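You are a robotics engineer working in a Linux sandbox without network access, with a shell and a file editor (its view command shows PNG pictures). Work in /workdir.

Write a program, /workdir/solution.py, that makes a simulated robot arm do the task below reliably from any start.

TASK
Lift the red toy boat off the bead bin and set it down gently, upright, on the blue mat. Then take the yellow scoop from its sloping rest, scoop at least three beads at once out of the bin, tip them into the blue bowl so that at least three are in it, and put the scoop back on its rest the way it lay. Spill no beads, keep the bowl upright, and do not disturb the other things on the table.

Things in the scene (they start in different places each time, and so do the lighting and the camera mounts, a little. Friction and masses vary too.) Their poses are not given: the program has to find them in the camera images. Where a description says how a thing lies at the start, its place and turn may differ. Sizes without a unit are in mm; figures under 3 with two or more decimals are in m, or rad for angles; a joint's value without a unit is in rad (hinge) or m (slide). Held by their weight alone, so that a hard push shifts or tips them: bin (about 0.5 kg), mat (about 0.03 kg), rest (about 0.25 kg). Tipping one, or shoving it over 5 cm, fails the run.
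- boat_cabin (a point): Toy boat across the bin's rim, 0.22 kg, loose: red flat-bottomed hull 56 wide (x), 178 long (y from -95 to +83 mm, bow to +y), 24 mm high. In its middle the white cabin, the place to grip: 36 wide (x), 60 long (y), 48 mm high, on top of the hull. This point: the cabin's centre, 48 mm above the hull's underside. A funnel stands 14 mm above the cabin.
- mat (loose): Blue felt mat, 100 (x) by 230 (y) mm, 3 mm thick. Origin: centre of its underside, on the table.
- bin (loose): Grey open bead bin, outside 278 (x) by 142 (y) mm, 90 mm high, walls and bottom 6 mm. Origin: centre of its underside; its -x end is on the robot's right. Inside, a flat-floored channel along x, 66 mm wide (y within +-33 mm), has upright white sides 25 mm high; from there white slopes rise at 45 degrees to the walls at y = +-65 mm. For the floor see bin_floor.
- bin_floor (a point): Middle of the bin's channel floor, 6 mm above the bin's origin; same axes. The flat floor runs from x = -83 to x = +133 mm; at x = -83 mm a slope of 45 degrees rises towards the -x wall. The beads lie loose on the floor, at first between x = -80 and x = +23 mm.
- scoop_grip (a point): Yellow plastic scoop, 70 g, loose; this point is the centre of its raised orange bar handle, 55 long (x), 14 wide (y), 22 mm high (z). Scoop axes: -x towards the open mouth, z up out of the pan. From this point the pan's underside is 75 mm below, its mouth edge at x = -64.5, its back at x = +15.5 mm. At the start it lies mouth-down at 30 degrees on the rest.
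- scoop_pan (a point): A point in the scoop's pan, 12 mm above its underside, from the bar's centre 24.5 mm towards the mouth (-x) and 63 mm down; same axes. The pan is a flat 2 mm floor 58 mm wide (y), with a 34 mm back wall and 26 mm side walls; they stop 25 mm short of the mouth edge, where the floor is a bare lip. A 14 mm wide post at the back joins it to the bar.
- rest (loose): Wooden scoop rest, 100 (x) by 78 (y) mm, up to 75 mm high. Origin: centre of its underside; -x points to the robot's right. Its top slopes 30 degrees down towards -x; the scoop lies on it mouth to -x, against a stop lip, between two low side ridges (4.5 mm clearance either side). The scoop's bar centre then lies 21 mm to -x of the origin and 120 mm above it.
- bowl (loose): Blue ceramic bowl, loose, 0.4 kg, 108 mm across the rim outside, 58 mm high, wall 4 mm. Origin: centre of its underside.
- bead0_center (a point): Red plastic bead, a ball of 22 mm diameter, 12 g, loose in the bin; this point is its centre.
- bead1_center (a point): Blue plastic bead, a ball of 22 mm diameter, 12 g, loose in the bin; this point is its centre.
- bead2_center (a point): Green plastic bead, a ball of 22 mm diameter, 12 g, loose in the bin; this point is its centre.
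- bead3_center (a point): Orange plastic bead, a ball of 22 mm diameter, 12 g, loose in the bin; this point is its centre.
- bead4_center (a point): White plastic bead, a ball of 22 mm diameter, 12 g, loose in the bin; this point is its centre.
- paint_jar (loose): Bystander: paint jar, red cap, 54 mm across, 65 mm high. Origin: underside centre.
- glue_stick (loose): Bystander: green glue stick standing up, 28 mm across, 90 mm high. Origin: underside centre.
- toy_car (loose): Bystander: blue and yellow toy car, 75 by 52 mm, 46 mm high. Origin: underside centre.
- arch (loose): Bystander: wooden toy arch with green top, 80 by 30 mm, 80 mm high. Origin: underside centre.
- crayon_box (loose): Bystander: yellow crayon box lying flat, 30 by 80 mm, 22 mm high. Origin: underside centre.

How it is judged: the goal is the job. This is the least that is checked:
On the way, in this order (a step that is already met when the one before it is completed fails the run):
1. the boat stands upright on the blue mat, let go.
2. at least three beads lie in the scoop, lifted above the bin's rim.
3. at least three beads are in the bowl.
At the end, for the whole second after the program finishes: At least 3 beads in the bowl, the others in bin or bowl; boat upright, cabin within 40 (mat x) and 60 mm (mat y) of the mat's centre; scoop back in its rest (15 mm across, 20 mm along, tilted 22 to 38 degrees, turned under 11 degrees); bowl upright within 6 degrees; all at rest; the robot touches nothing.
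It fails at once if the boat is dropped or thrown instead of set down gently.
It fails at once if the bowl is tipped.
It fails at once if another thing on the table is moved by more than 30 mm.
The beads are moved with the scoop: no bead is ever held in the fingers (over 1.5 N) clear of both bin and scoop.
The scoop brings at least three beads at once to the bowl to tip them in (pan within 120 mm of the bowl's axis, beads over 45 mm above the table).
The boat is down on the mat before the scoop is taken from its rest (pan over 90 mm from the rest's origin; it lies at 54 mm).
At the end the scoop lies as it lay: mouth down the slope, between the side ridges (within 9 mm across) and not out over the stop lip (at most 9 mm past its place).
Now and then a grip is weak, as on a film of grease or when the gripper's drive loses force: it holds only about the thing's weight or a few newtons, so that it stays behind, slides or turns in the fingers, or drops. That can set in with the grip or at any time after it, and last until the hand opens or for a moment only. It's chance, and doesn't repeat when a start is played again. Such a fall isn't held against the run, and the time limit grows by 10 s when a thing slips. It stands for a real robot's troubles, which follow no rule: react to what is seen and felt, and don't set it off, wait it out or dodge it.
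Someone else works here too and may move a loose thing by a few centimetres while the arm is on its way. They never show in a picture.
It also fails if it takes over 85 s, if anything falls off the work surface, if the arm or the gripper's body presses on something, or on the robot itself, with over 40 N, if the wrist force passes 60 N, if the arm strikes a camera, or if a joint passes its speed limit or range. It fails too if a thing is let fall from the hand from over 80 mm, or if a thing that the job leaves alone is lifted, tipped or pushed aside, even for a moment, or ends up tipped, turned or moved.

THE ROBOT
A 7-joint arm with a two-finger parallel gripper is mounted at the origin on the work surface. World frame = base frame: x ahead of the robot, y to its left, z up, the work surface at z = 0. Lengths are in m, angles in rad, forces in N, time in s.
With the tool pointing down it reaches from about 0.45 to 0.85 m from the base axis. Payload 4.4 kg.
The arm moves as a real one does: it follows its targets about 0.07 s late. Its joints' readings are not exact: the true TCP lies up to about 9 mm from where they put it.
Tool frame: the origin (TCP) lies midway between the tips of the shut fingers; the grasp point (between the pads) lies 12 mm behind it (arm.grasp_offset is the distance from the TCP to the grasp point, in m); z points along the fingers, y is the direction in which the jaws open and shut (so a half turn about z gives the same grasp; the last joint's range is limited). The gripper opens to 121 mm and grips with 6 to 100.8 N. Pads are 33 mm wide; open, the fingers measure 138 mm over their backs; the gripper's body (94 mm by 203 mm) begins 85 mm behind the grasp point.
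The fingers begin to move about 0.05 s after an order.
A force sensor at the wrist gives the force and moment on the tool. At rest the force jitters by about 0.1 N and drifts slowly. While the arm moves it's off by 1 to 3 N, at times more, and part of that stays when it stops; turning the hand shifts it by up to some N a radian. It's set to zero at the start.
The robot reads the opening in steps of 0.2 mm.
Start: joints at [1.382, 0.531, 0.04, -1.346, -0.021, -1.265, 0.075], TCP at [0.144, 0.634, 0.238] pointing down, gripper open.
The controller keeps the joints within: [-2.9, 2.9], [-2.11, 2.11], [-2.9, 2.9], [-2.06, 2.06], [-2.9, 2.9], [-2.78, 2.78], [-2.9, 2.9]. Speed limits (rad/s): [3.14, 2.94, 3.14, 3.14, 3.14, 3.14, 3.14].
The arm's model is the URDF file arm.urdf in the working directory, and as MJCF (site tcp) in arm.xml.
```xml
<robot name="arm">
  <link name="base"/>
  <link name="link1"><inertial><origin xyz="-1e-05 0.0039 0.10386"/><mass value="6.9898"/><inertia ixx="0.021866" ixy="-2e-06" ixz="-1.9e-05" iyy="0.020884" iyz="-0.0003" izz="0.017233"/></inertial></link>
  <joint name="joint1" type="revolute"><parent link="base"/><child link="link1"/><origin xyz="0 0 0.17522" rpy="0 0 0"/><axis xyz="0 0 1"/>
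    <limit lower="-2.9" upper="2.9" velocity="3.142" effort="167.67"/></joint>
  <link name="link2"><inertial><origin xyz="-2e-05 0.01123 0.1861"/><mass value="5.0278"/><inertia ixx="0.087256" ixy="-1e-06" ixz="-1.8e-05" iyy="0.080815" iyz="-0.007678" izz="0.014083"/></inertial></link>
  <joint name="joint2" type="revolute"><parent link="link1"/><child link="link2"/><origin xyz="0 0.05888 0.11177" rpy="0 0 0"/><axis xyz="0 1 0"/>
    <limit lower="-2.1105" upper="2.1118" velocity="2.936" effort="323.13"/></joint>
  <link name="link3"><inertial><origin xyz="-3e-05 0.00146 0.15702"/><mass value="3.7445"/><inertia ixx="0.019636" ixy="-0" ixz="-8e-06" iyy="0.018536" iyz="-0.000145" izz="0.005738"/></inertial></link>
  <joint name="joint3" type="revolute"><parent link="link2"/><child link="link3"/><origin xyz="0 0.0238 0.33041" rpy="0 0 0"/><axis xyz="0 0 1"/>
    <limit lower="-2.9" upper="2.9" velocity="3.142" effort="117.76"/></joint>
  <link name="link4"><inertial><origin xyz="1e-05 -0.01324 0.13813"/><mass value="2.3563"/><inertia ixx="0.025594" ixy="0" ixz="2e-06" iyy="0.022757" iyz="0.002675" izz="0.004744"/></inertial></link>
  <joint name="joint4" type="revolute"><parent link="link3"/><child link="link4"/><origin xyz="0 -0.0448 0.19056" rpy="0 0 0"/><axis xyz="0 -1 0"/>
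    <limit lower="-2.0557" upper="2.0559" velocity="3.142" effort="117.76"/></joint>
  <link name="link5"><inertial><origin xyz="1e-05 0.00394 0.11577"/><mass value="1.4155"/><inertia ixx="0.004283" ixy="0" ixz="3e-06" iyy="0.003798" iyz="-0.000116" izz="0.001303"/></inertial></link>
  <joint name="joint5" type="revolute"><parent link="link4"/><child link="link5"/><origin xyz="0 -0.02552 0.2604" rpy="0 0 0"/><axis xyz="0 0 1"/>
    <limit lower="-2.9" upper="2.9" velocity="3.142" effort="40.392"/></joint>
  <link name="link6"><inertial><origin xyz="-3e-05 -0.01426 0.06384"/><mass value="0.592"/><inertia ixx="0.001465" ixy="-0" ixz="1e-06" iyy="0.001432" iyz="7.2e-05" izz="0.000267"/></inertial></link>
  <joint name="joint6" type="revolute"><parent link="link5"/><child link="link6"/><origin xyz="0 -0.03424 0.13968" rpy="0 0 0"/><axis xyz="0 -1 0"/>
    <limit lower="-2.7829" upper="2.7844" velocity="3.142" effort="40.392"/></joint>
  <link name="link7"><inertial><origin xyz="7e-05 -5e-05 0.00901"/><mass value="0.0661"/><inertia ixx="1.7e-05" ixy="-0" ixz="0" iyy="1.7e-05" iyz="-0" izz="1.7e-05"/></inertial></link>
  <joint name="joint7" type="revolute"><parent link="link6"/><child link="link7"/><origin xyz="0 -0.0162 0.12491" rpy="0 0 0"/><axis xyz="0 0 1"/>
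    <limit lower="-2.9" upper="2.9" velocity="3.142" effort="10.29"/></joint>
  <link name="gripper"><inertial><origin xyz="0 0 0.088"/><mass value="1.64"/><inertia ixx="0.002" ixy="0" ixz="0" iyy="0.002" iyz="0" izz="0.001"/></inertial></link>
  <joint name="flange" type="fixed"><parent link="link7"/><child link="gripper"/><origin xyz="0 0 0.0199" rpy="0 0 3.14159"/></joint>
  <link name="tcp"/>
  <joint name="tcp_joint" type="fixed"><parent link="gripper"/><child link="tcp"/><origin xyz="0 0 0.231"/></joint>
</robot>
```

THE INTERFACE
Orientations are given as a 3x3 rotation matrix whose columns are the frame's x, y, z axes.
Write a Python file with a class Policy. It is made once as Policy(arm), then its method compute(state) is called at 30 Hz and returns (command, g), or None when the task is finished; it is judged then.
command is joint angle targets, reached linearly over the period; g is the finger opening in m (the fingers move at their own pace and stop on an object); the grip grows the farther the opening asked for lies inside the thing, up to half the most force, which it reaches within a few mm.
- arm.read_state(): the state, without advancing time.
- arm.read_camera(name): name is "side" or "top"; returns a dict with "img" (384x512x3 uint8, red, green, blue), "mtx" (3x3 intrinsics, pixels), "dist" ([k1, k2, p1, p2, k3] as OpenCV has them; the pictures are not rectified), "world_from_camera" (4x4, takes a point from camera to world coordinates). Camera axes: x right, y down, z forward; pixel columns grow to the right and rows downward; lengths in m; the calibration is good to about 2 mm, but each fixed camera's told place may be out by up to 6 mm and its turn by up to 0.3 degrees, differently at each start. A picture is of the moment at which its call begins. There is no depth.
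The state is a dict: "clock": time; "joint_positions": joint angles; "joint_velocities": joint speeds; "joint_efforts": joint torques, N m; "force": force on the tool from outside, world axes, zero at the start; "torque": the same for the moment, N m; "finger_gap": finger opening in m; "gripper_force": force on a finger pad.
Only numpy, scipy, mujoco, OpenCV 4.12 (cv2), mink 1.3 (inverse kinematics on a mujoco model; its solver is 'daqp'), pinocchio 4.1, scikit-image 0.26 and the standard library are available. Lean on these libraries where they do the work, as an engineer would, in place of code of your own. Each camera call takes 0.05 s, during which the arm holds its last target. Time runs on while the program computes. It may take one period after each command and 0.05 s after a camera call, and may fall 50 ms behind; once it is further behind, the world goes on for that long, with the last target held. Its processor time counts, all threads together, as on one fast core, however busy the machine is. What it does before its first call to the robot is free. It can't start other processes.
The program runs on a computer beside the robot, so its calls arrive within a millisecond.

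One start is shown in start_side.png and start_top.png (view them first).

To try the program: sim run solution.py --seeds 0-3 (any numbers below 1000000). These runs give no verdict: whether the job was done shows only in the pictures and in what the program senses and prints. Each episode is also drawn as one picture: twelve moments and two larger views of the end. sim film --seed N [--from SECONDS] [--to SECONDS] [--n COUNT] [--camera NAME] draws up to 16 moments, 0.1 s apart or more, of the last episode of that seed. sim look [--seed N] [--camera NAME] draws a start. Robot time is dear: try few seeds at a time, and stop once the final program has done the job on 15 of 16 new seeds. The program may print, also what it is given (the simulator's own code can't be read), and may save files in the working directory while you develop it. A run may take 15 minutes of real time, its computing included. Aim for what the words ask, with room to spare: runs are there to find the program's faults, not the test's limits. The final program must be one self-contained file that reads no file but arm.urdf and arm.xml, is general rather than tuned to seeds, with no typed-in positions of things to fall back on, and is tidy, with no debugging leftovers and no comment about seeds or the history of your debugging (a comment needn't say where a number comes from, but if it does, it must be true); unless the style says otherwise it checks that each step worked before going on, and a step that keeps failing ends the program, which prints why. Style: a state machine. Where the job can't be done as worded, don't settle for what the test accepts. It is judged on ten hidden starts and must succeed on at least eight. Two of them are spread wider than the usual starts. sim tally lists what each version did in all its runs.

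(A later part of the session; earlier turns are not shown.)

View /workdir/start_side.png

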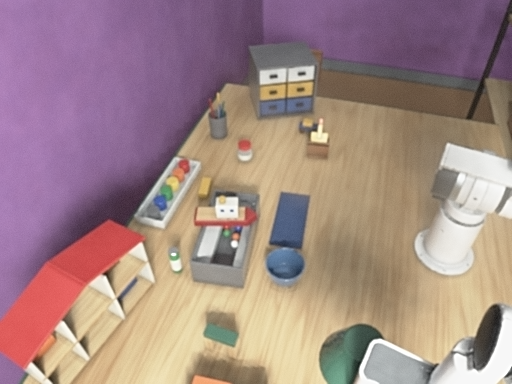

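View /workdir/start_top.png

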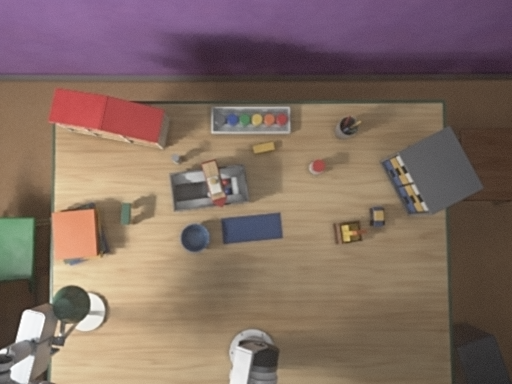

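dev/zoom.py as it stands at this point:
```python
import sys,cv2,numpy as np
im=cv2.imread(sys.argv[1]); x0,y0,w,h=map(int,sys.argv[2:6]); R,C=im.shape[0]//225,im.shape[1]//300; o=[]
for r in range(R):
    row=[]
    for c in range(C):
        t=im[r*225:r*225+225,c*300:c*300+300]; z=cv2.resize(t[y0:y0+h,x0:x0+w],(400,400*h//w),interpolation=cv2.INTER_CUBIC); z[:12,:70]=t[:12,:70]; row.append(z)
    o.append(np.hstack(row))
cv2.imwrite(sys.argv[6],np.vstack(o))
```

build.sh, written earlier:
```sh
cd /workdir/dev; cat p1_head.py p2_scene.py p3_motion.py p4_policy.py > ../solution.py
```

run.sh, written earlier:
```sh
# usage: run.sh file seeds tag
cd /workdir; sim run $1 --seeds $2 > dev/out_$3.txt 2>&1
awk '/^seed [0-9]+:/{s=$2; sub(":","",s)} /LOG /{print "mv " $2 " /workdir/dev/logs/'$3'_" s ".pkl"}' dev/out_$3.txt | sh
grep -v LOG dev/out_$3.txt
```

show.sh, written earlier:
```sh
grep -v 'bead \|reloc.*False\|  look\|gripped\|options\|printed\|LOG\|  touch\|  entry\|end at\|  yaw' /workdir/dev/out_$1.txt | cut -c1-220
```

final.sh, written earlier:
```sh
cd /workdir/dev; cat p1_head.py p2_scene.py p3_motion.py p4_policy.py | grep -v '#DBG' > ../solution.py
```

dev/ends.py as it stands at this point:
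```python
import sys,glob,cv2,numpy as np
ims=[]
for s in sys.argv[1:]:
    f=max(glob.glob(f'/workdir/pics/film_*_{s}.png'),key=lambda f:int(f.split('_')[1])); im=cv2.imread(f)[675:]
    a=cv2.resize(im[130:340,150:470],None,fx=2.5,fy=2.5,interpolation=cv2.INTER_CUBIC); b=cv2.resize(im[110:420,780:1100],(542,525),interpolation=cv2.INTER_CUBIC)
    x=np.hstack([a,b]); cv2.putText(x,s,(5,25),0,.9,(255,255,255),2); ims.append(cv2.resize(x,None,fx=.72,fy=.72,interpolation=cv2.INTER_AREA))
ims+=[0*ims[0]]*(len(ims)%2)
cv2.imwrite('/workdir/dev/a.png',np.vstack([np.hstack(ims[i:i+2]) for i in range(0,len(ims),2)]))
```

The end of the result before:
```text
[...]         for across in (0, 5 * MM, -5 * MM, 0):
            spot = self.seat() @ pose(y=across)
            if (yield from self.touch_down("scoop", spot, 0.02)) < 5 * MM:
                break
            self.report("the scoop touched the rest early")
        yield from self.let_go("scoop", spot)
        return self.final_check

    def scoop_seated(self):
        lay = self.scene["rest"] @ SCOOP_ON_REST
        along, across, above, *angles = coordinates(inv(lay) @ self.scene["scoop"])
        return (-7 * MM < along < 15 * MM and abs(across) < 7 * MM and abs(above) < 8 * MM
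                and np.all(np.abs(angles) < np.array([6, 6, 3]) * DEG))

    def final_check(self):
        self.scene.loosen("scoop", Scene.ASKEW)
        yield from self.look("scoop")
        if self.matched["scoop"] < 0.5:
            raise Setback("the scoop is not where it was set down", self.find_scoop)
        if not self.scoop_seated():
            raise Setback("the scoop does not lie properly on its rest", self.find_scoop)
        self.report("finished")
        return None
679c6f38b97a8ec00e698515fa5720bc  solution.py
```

```bash
cd /workdir; cat > dev/ends.py <<'E'
import sys,glob,cv2,numpy as np
ims=[]
for s in sys.argv[1:]:
    f=max(glob.glob(f'/workdir/pics/film_*_{s}.png'),key=lambda f:int(f.split('_')[1])); im=cv2.imread(f)[675:]
    a=cv2.resize(im[130:340,150:470],(548,360),interpolation=cv2.INTER_CUBIC); side=im[:,600:]
    h=cv2.cvtColor(side,cv2.COLOR_BGR2HSV).astype(float); m=((h[...,0]>23)&(h[...,0]<34)&(h[...,1]>115)).astype(np.float32); m[:135]=0; m[:,:225]=0; m[:,420:]=0
    y,x=np.unravel_index(cv2.GaussianBlur(m,(0,0),5).argmax(),m.shape)
    b=cv2.resize(side[y-36:y+36,x-36:x+36],(360,360),interpolation=cv2.INTER_CUBIC)
    x=np.hstack([a,b]); cv2.putText(x,s,(5,25),0,.9,(255,255,255),2); ims.append(x)
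ims+=[0*ims[0]]*(len(ims)%2)
cv2.imwrite('/workdir/dev/a.png',np.vstack([np.hstack(ims[i:i+2]) for i in range(0,len(ims),2)]))
E
sim run solution.py --seeds 300-305 2>&1 | grep -v 'drawn\|printed' | tee dev/final4.txt; sim tally | tail -1; python dev/ends.py 300 301 302 303 304 305
```

View /workdir/dev/a.png

```text
seed 300: ran (51.33 s, 4.29 s of it while the program computed)
  peaks (forces smoothed over 0.04 s; joint_speed as a share of its limit): {'wrist_N': 5.41, 'joint_speed': 0.59}; upsets: ['mat was moved 15 mm at 6.5 s']
    44.4 s, 4 beads seen in the bowl
    50.0 s, finished
seed 301: ran (54.28 s, 4.41 s of it while the program computed)
  peaks (forces smoothed over 0.04 s; joint_speed as a share of its limit): {'wrist_N': 4.73, 'joint_speed': 0.7}; upsets: ['mat was moved 23 mm at 3.5 s']
    5.8 s, take_boat: the grip on the boat went slack
    47.0 s, 4 beads seen in the bowl
    53.0 s, finished
seed 302: ran (49.71 s, 4.21 s of it while the program computed)
  peaks (forces smoothed over 0.04 s; joint_speed as a share of its limit): {'wrist_N': 5.28, 'joint_speed': 0.63}; upsets: ['mat was moved 35 mm at 3.4 s']
    42.7 s, 5 beads seen in the bowl
    48.4 s, finished
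seed 303: ran (48.94 s, 4.24 s of it while the program computed)
  peaks (forces smoothed over 0.04 s; joint_speed as a share of its limit): {'wrist_N': 5.8, 'joint_speed': 0.57}
    42.1 s, 3 beads seen in the bowl
    47.6 s, finished
seed 304: ran (49.2 s, 4.17 s of it while the program computed)
  peaks (forces smoothed over 0.04 s; joint_speed as a share of its limit): {'wrist_N': 5.02, 'joint_speed': 0.72}
    42.0 s, 3 beads seen in the bowl
    47.9 s, finished
seed 305: ran (51.6 s, 4.23 s of it while the program computed)
  peaks (forces smoothed over 0.04 s; joint_speed as a share of its limit): {'wrist_N': 5.61, 'joint_speed': 0.64}; upsets: ['mat was moved 32 mm at 2.2 s']
    44.3 s, 4 beads seen in the bowl
    50.3 s, finished
6 run
version 12, solution.py as it stands: 6 runs, on seeds 300-305; peak wrist force 6 N, highest fall 60 mm, largest shift of a thing to be left alone 0 mm
Traceback (most recent call last):
  File "/workdir/dev/ends.py", line 8, in <module>
    b=cv2.resize(side[y-36:y+36,x-36:x+36],(360,360),interpolation=cv2.INTER_CUBIC)
cv2.error: OpenCV(4.12.0) /io/opencv/modules/imgproc/src/resize.cpp:4208: error: (-215:Assertion failed) !ssize.empty() in function 'resize'
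```

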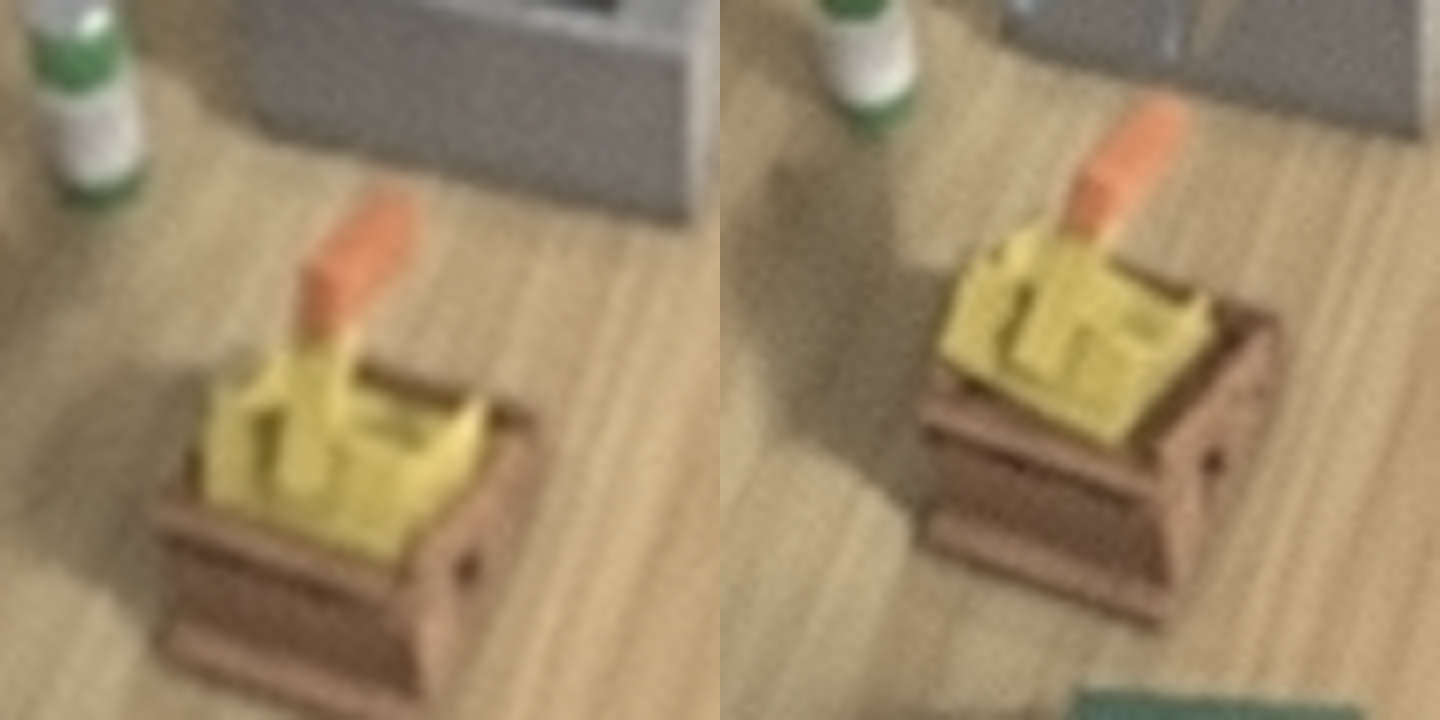

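```bash
cd /workdir; python - <<'E'
s=open('dev/ends.py').read()
a=s.index("    h=cv2.cvtColor"); b=s.index("    y,x=")
s=s[:a]+"    L=cv2.cvtColor(side,cv2.COLOR_BGR2LAB).astype(np.float32); m=L[...,2]-1.5*L[...,1]; m-=np.median(m[200:400,250:450]); m=np.maximum(m,0); m[:135]=0; m[412:]=0; m[:,:240]=0; m[:,420:]=0; m*=(L[...,2]>np.median(L[200:400,250:450,2]))\n"+s[b:]
open('dev/ends.py','w').write(s)
E
python dev/ends.py 300 301 302 303 304 305
```

View /workdir/dev/a.png

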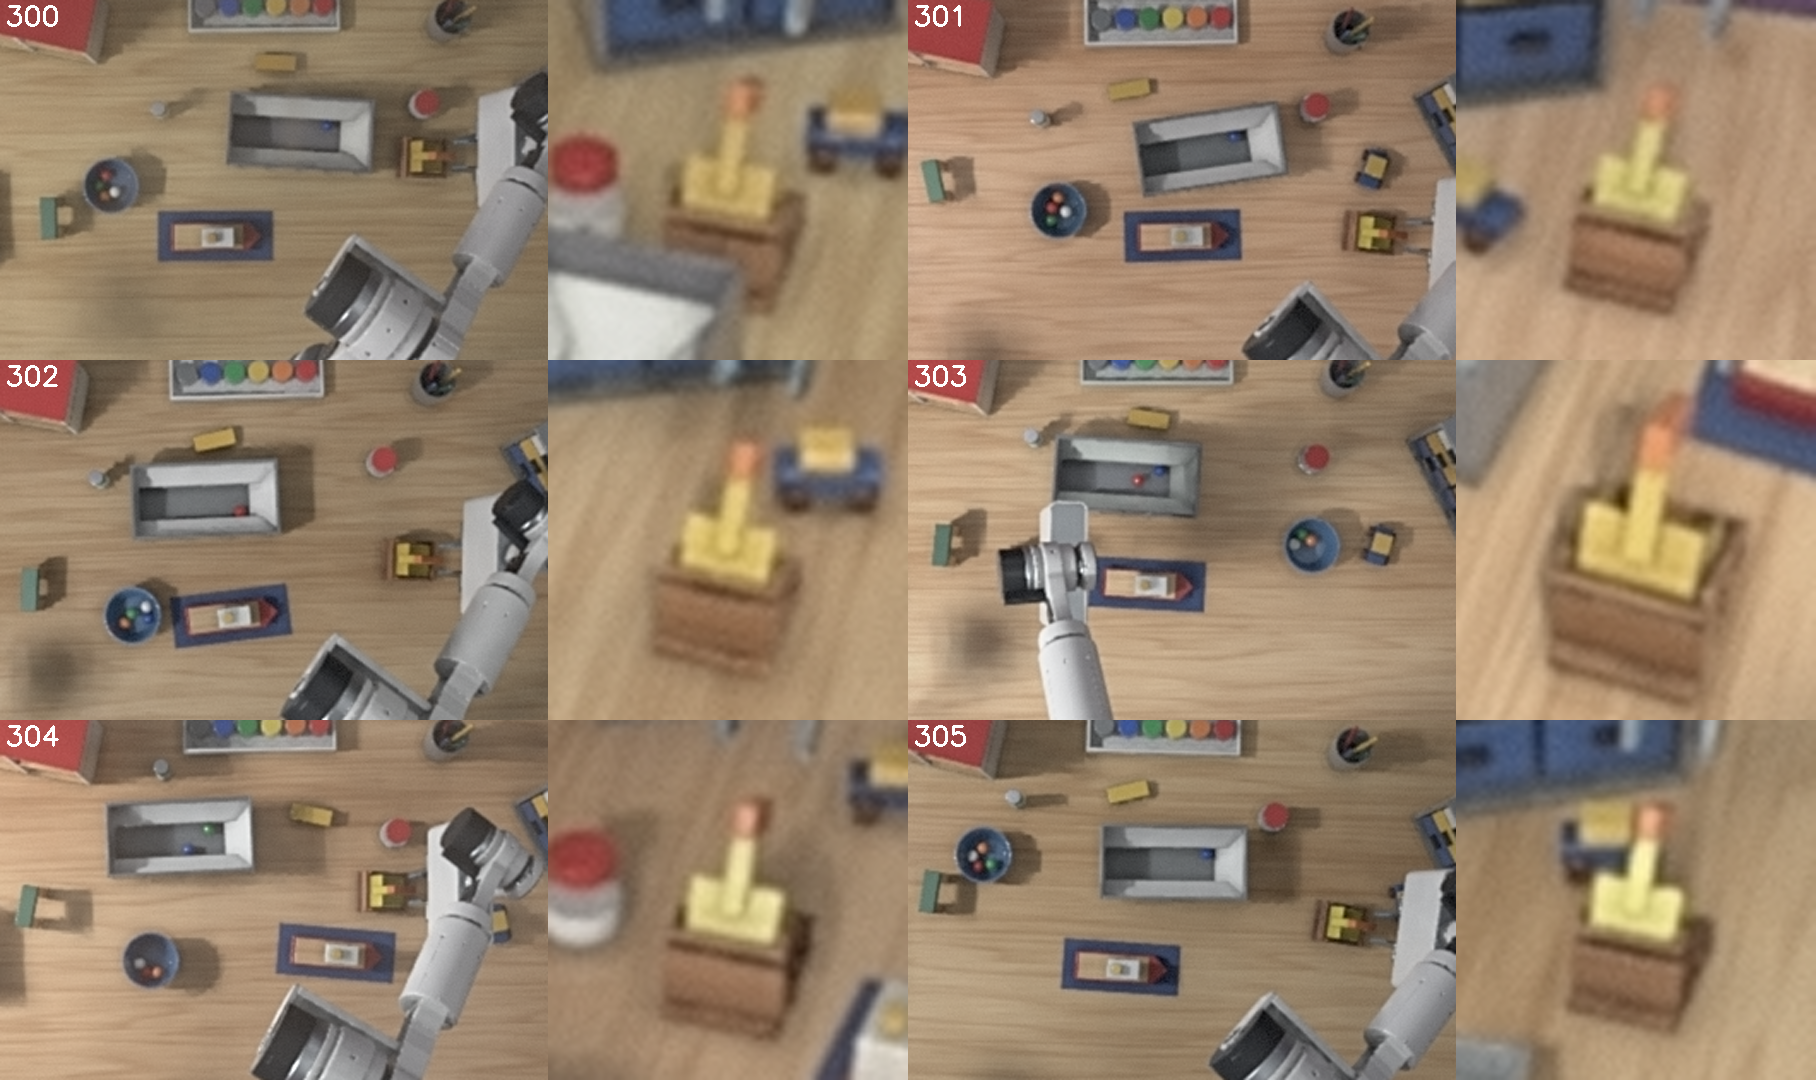

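```bash
cd /workdir; sim run solution.py --seeds 306-310 2>&1 | grep -v 'drawn\|printed' | tee dev/final5.txt; sim tally | tail -1; python dev/ends.py 306 307 308 309 310
```

View /workdir/dev/a.png

```text
seed 306: ran (49.93 s, 4.26 s of it while the program computed)
  peaks (forces smoothed over 0.04 s; joint_speed as a share of its limit): {'wrist_N': 4.95, 'joint_speed': 0.69}; upsets: ['mat was moved 31 mm at 2.3 s']
    43.1 s, 5 beads seen in the bowl
    48.6 s, finished
seed 307: ran (50.64 s, 4.31 s of it while the program computed)
  peaks (forces smoothed over 0.04 s; joint_speed as a share of its limit): {'wrist_N': 5.85, 'joint_speed': 0.68}
    43.7 s, 4 beads seen in the bowl
    49.3 s, finished
seed 308: ran (59.16 s, 5.79 s of it while the program computed)
  peaks (forces smoothed over 0.04 s; joint_speed as a share of its limit): {'wrist_N': 4.88, 'joint_speed': 0.54}; upsets: ['mat was moved 21 mm at 3.5 s']
    20.3 s, enter_bin: the bin has been moved
    25.5 s, enter_bin: the bin has been moved
    52.5 s, 5 beads seen in the bowl
    57.9 s, finished
seed 309: ran (53.63 s, 4.53 s of it while the program computed)
  peaks (forces smoothed over 0.04 s; joint_speed as a share of its limit): {'wrist_N': 6.3, 'joint_speed': 0.56}
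    16.9 s, take_scoop: the grip on the scoop went slack
    46.8 s, 4 beads seen in the bowl
    52.3 s, finished
seed 310: ran (49.23 s, 4.23 s of it while the program computed)
  peaks (forces smoothed over 0.04 s; joint_speed as a share of its limit): {'wrist_N': 9.84, 'joint_speed': 0.62}
    42.6 s, 3 beads seen in the bowl
    47.9 s, finished
5 run
version 12, solution.py as it stands: 11 runs, on seeds 300-310; peak wrist force 10 N, highest fall 66 mm, largest shift of a thing to be left alone 0 mm
```

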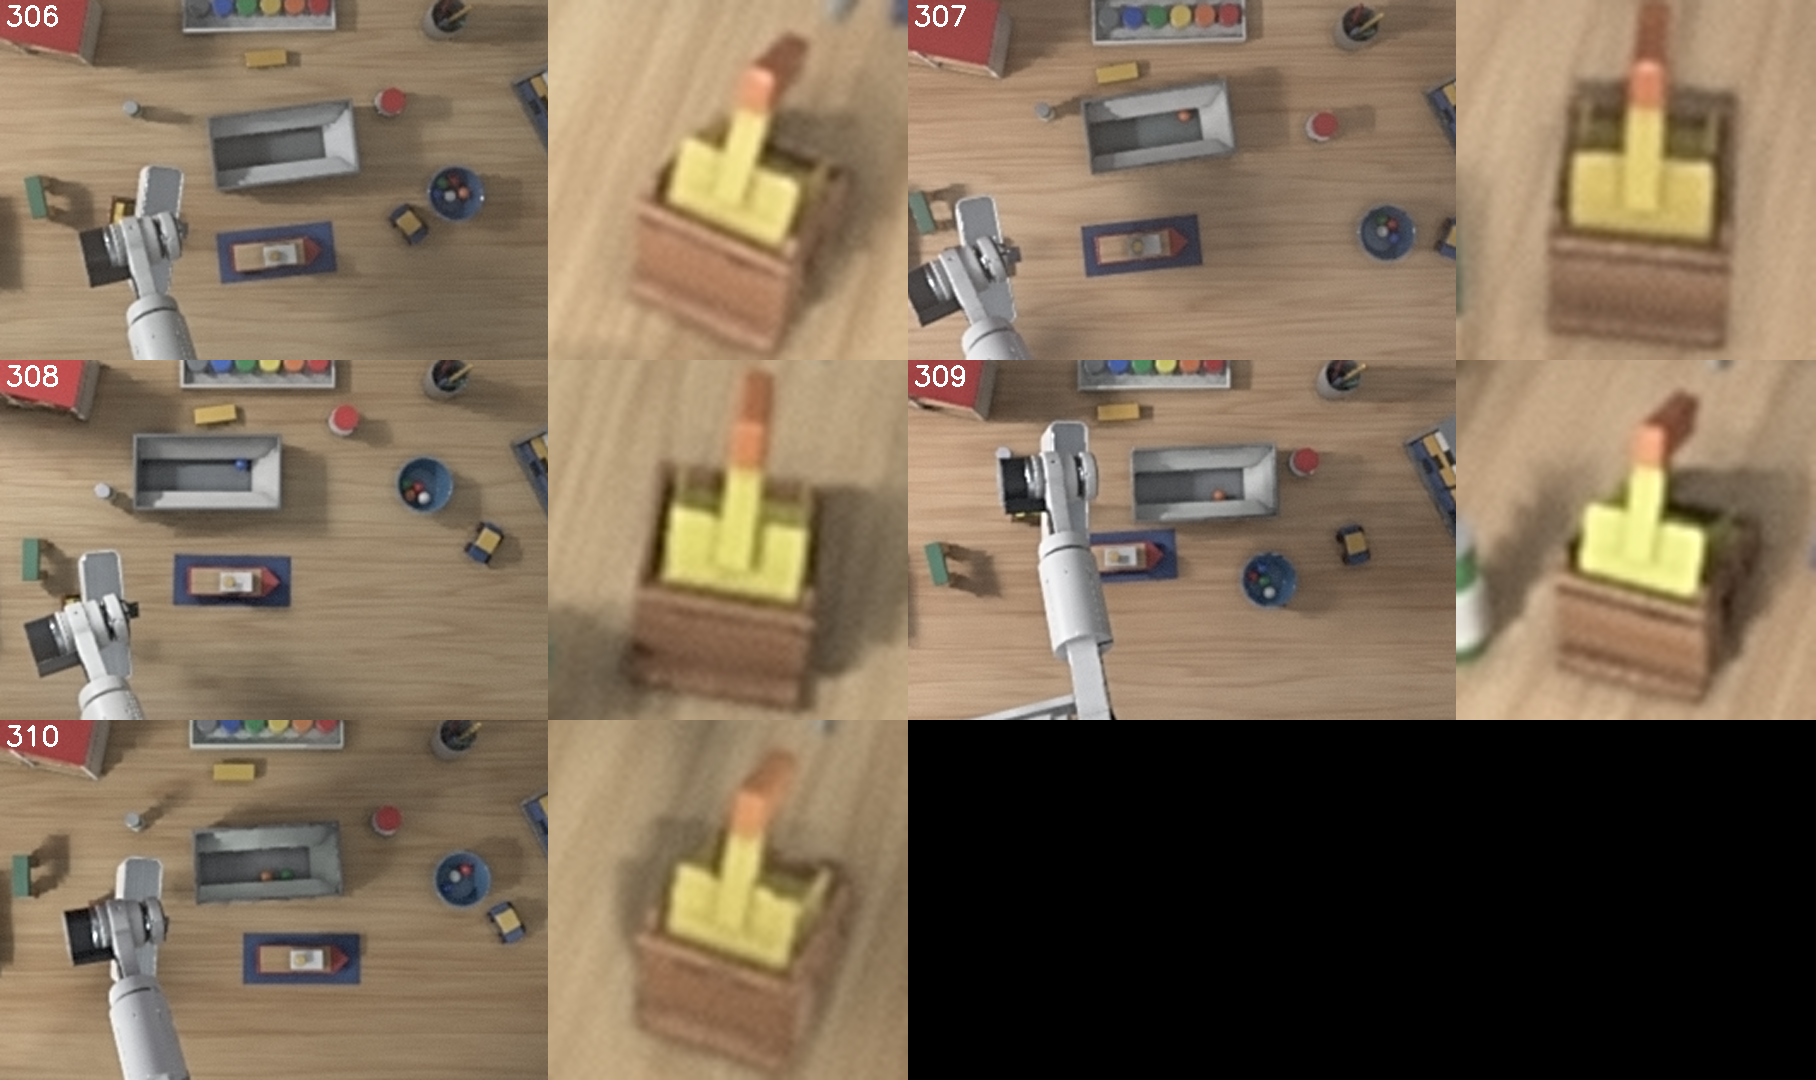

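```bash
cd /workdir; sim run solution.py --seeds 311-315 2>&1 | grep -v 'drawn\|printed' | tee dev/final6.txt; sim tally | tail -1; python dev/ends.py 311 312 313 314 315
```

View /workdir/dev/a.png

```text
seed 311: ran (50.28 s, 4.11 s of it while the program computed)
  peaks (forces smoothed over 0.04 s; joint_speed as a share of its limit): {'wrist_N': 4.97, 'joint_speed': 0.49}
    43.5 s, 5 beads seen in the bowl
    49.0 s, finished
seed 312: ran (51.71 s, 4.17 s of it while the program computed)
  peaks (forces smoothed over 0.04 s; joint_speed as a share of its limit): {'wrist_N': 9.7, 'joint_speed': 0.58}; upsets: ['mat was moved 31 mm at 6.3 s']
    44.6 s, 5 beads seen in the bowl
    50.4 s, finished
seed 313: ran (49.75 s, 4.25 s of it while the program computed)
  peaks (forces smoothed over 0.04 s; joint_speed as a share of its limit): {'wrist_N': 12.09, 'joint_speed': 0.52}; upsets: ['mat was moved 16 mm at 2.1 s']
    43.0 s, 4 beads seen in the bowl
    48.5 s, finished
seed 314: ran (101.16 s, 10.12 s of it while the program computed)
  peaks (forces smoothed over 0.04 s; joint_speed as a share of its limit): {'wrist_N': 13.33, 'joint_speed': 0.52}; upsets: ['mat was moved 18 mm at 3.5 s']
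    33.3 s, check_load: too few beads in the scoop
    63.2 s, 4 beads seen in the bowl
    63.9 s, return_scoop: the scoop has slipped in the fingers
    79.8 s, return_scoop: the scoop has slipped in the fingers
    99.9 s, finished
seed 315: ran (51.23 s, 4.27 s of it while the program computed)
  peaks (forces smoothed over 0.04 s; joint_speed as a share of its limit): {'wrist_N': 5.05, 'joint_speed': 0.73}
    44.3 s, 4 beads seen in the bowl
    49.9 s, finished
5 run
version 12, solution.py as it stands: 16 runs, on seeds 300-315; peak wrist force 13 N, highest fall 66 mm, largest shift of a thing to be left alone 0 mm
```

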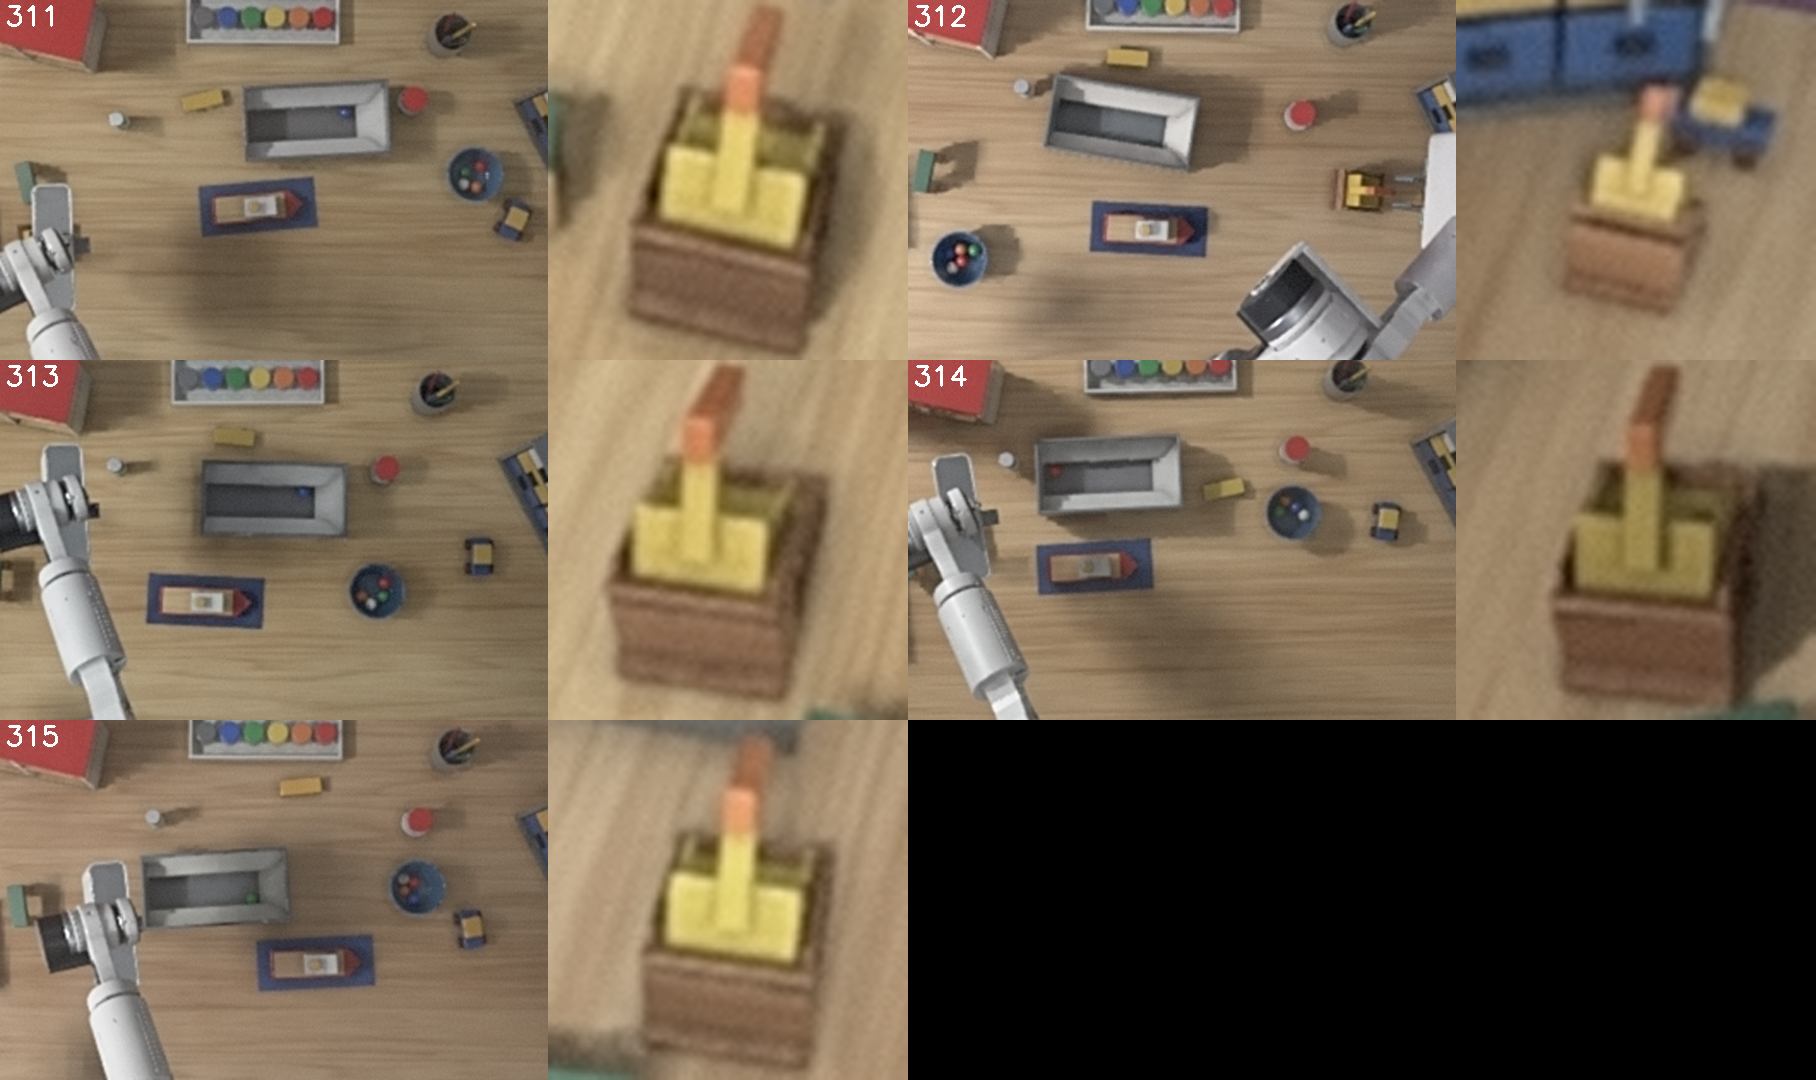

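```bash
cd /workdir; sim film --seed 314 --from 58 --to 88 --n 16 --camera side; f=$(ls -t pics/part_*_314.png | head -1); python dev/zoom.py $f 70 85 110 105 dev/b.png
```

View /workdir/dev/b.png

```text
picture: /workdir/pics/part_15_314.png
```

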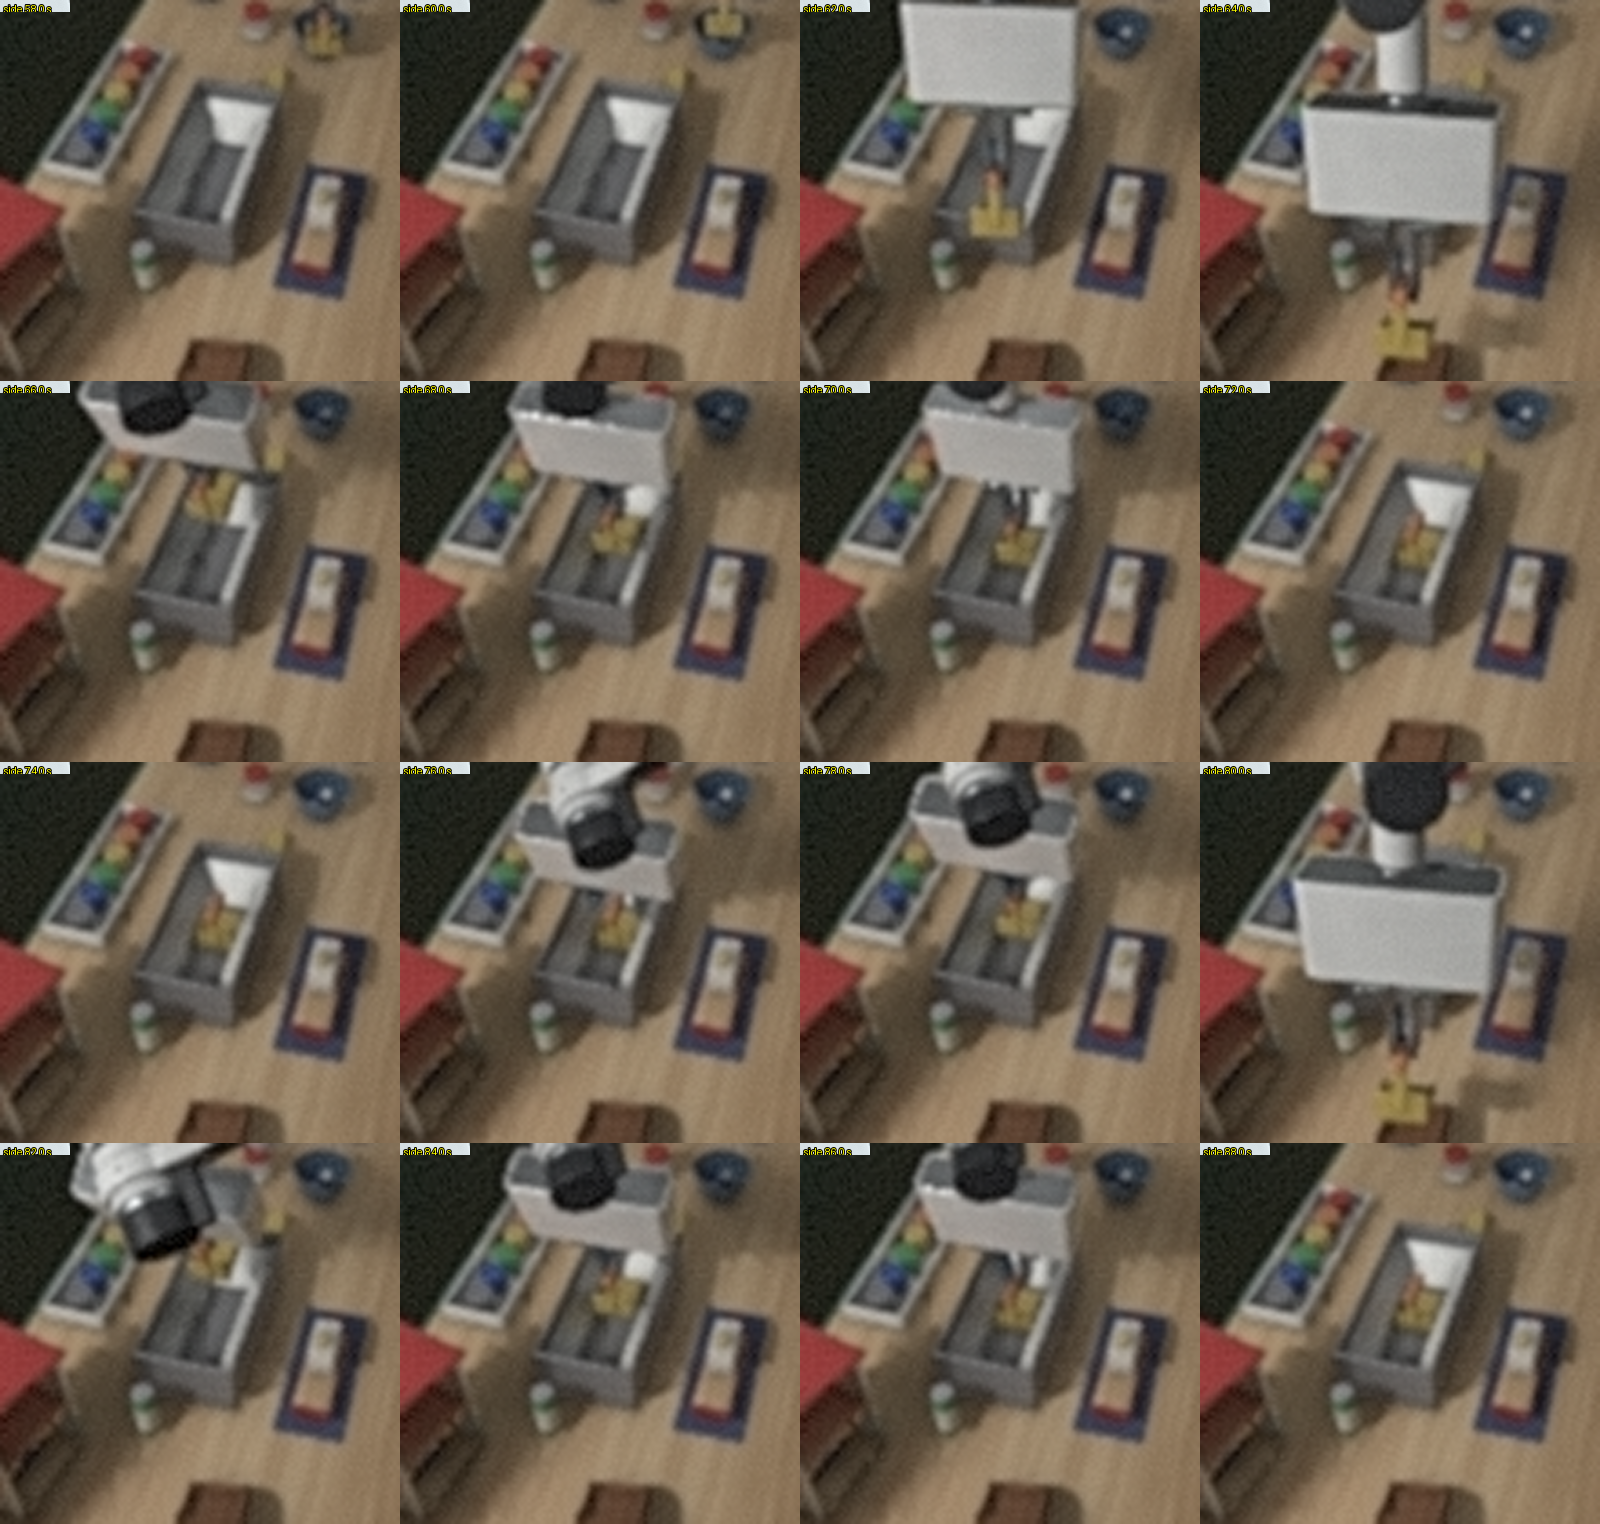

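```bash
cd /workdir/dev; cp ../solution.py v12_solution.py; sh build.sh; sh run.sh dev/rec2.py 314,308 n > /dev/null; sh show.sh n
```

```text
seed 314: ran (49.4 s, 4.33 s of it while the program computed)
  peaks (forces smoothed over 0.04 s; joint_speed as a share of its limit): {'wrist_N': 4.88, 'joint_speed': 0.52}; upsets: ['mat was moved 18 mm at 3.6 s']
    0.0 survey
    2.69 take_boat
    5.48 place_boat
        reloc mat 0.7 10.2 20.8 [0.018 0.   ] True
      down boat True 3.50000078621884
    12.5 check_boat
      bin beads 5 1.0
    14.3 take_scoop
    17.21 enter_bin
    22.17 sweep
    27.57 settle_load
    31.6 check_load
      load 2 3 0.9617224880382775
    33.82 pour
    40.39 check_bowl
      bin beads 2 1.0
    42.7 s, 3 beads seen in the bowl
    42.71 return_scoop
      down scoop True 1.100000124225578
    47.73 final_check
      final [ 2.9 -0.4  1.5  0.9  0.4 -1.6]
    48.1 s, finished
seed 308: ran (54.38 s, 5.14 s of it while the program computed)
  peaks (forces smoothed over 0.04 s; joint_speed as a share of its limit): {'wrist_N': 6.81, 'joint_speed': 0.54}; upsets: ['mat was moved 21 mm at 3.6 s']
    0.0 survey
    2.73 take_boat
    5.72 place_boat
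        reloc mat 0.72 1.0 23.9 [0.022 0.   ] True
      down boat True 2.9034596810872877
    12.59 check_boat
      bin beads 5 1.0
    14.32 take_scoop
    17.18 enter_bin
        reloc bin 0.48 9.8 11.8 [0.004 0.   ] True
    20.5 s, enter_bin: the bin has been moved
    20.51 enter_bin
      bin beads 5 1.0
    27.12 sweep
    32.26 settle_load
    36.26 check_load
      load 3 3 0.9808612440191388
    38.5 pour
    45.27 check_bowl
      bin beads 1 1.0
    47.7 s, 4 beads seen in the bowl
    47.69 return_scoop
      down scoop True 0.9000000860011487
    52.69 final_check
      final [ 3.3  1.9  3.8 -0.5 -0.5 -1.2]
    53.1 s, finished
seed 308 drawn, picture: /workdir/pics/film_74_308.png
seed 314 drawn, picture: /workdir/pics/film_74_314.png
2 run
```

```bash
cd /workdir/dev; awk '/^seed 314:/,/^seed 308:/' out_n.txt | sed -n '/take_scoop/,$p' | grep 'held\|look.*scoop' | sed "s/'b[a-z]*': ([^)]*), //g; s/'rest': ([^)]*), //" | cut -c1-130; awk '/^seed 308:/,0' out_n.txt | grep 'bin' | grep -v bead | cut -c1-130; sh final.sh; cmp ../solution.py v12_solution.py && echo same; sim tally
```

```text
      look 14.4 {'scoop': (0.78, [563.7, 390.9, 119.5, 98.9, -29.9, -0.1])}
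      look 15.5 {'scoop': (0.78, [563.7, 391.2, 119.7, 99.1, -29.9, -0.2])}
        reloc held scoop 13.7 13.5 [0.004 0.087] False
      look 16.9 {'scoop': (0.8, [12.0, 0.1, 4.8, 0.1, -14.5, 0.4])}
        reloc held scoop 17.6 17.2 [0. 0.] False
      look 18.5 {'scoop': (0.83, [11.6, 0.2, 5.2, 0.1, -14.3, 0.3])}
        reloc held scoop 20.3 20.3 [0. 0.] False
      look 19.6 {'scoop': (0.81, [11.6, 0.3, 5.0, 0.1, -14.3, 0.1])}
        reloc held scoop 8.6 9.0 [0.008 0.087] False
      look 32.4 {'scoop': (0.76, [12.5, 0.2, 6.0, 0.0, -15.1, 0.0])}
        reloc held scoop 0.5 0.5 [0. 0.] False
      look 33.5 {'scoop': (0.75, [12.5, 0.2, 5.9, 0.1, -15.2, 0.1])}
        reloc held scoop 12.5 13.0 [0.004 0.087] False
      look 35.2 {'scoop': (0.81, [12.7, 0.3, 5.7, 0.0, -15.2, 0.1])}
        reloc held scoop 13.2 13.0 [0.003 0.   ] False
      look 36.5 {'scoop': (0.79, [12.5, 0.3, 6.3, 0.1, -15.1, 0.1])}
        reloc held scoop 14.7 14.4 [0.001 0.087] False
      look 39.9 {'scoop': (0.87, [12.8, 0.2, 6.3, 0.1, -14.7, 0.1])}
        reloc held scoop 12.6 12.3 [0.004 0.   ] False
      look 42.3 {'scoop': (0.78, [12.9, 0.3, 6.0, 0.1, -14.7, 0.2])}
        reloc held scoop 12.4 12.5 [0. 0.] False
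      look 43.0 {'scoop': (0.84, [12.8, 0.3, 6.1, 0.1, -14.9, 0.2])}
        reloc held scoop 14.4 14.2 [0.008 0.087] False
      look 44.0 {'scoop': (0.77, [12.8, 0.3, 5.9, 0.1, -13.8, 0.4])}
      look 47.9 {'scoop': (0.8, [561.5, 392.0, 122.5, 100.9, -29.3, -2.4])}
        reloc bin 0.7 18.8 18.8 [0. 0.] False
      look 14.0 {'boat': (0.88, [451.6, 42.8, 3.3, 178.9, 0.1, -0.0]), 'mat': (0.96, [452.1, 48.4, 0.4, -1.2, -0.1, 0.1]), 'bin': 
    17.18 enter_bin
        reloc bin 0.43 9.0 9.2 [0.003 0.   ] False
      look 18.6 {'bin': (0.79, [658.2, 96.1, -1.4, 90.0, -0.3, 0.1]), 'scoop': (0.77, [11.6, 0.3, 5.8, 0.3, -14.7, 0.4])}
        reloc bin 0.48 9.8 11.8 [0.004 0.   ] True
      look 19.7 {'bin': (0.78, [657.8, 94.5, -1.5, 90.1, -0.2, 0.2]), 'scoop': (0.82, [11.3, 0.4, 5.6, 0.3, -14.8, 0.3])}
    20.5 s, enter_bin: the bin has been moved
    20.51 enter_bin
        reloc bin 0.45 9.4 9.7 [0. 0.] False
      look 23.6 {'bin': (0.81, [659.4, 96.7, -1.5, 89.8, -0.3, 0.3]), 'scoop': (0.76, [12.5, 0.4, 6.2, 0.4, -14.2, 0.2])}
        reloc bin 0.48 10.5 10.7 [0.004 0.   ] False
      look 24.9 {'bin': (0.83, [659.4, 95.4, -1.6, 90.0, -0.2, 0.4]), 'scoop': (0.8, [12.0, 0.5, 6.0, 0.4, -14.4, 0.1])}
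        reloc bin 0.7 19.3 19.3 [0.002 0.   ] False
      look 47.2 {'bowl': (0.9, [635.6, -322.8, 0.1, 2.2, -0.0, -0.0]), 'bin': (0.79, [658.9, 92.9, -1.8, 89.8, -0.3, 0.4]), 'scoop
same
version 1, dev/probe.py: 12 runs, on seeds 0-11; peak wrist force 0 N, highest fall 0 mm, largest shift of a thing to be left alone 0 mm
version 2, dev/probe2.py: 1 runs, on seeds 0; peak wrist force 2 N, highest fall 0 mm, largest shift of a thing to be left alone 0 mm
version 3, dev/rec_show.py: 1 runs, on seeds 0; peak wrist force 14 N, highest fall 63 mm, largest shift of a thing to be left alone 0 mm
version 4, dev/rec.py: 16 runs, on seeds 0-15; peak wrist force 19 N, highest fall 103 mm, largest shift of a thing to be left alone 0 mm
version 5, dev/slip.py: 3 runs, on seeds 16-18; peak wrist force 12 N, highest fall 67 mm, largest shift of a thing to be left alone 0 mm
version 6, dev/slip.py: 2 runs, on seeds 19; peak wrist force 5 N, highest fall 31 mm, largest shift of a thing to be left alone 128 mm
version 7, solution.py: 4 runs, on seeds 100-103; peak wrist force 7 N, highest fall 88 mm, largest shift of a thing to be left alone 0 mm
version 8, dev/part.py: 1 runs, on seeds 100; peak wrist force 5 N, highest fall 7 mm, largest shift of a thing to be left alone 0 mm
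version 9, dev/rec2.py: 5 runs, on seeds 100,103,207,308,314; peak wrist force 7 N, highest fall 65 mm, largest shift of a thing to be left alone 0 mm
version 10, solution.py: 11 runs, on seeds 200-210; peak wrist force 7 N, highest fall 60 mm, largest shift of a thing to be left alone 0 mm
version 11, dev/ridge.py: 2 runs, on seeds 207,209; peak wrist force 18 N, highest fall 0 mm, largest shift of a thing to be left alone 0 mm
version 12, solution.py: 16 runs, on seeds 300-315; peak wrist force 13 N, highest fall 66 mm, largest shift of a thing to be left alone 0 mm
The program as it stands hasn't run.
```

```bash
cd /workdir; md5sum solution.py; sim tally | tail -1; grep -n -i 'dbg\|seed\|debug\|open(\|pickle' solution.py; grep -n 'from_file\|from_xml' solution.py; python - <<'E'
import ast,re
s=open('/workdir/solution.py').read(); t=ast.parse(s)
names={n.name for n in ast.walk(t) if isinstance(n,ast.FunctionDef)}|{x.id for n in ast.walk(t) if isinstance(n,ast.Assign) for y in n.targets for x in ast.walk(y) if isinstance(x,ast.Name)}
print('used once:',[n for n in names if len(re.findall(r'\b'+n+r'\b',s))<2])
E
cat dev/final[456].txt | grep -c 'mat was moved'; cat dev/final[456].txt | grep 'ran (' | awk '{print $4}' | tr -d '(' | sort -n | tr '\n' ' '
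```

```text
679c6f38b97a8ec00e698515fa5720bc  solution.py
version 12, solution.py as it stands: 16 runs, on seeds 300-315; peak wrist force 13 N, highest fall 66 mm, largest shift of a thing to be left alone 0 mm
266:        spec = mujoco.MjSpec.from_file("arm.xml")
628:        model = mujoco.MjModel.from_xml_path("arm.xml")
used once: ['compute', '__getitem__']
9
48.94 49.2 49.23 49.71 49.75 49.93 50.28 50.64 51.23 51.33 51.6 51.71 53.63 54.28 59.16 101.16
```

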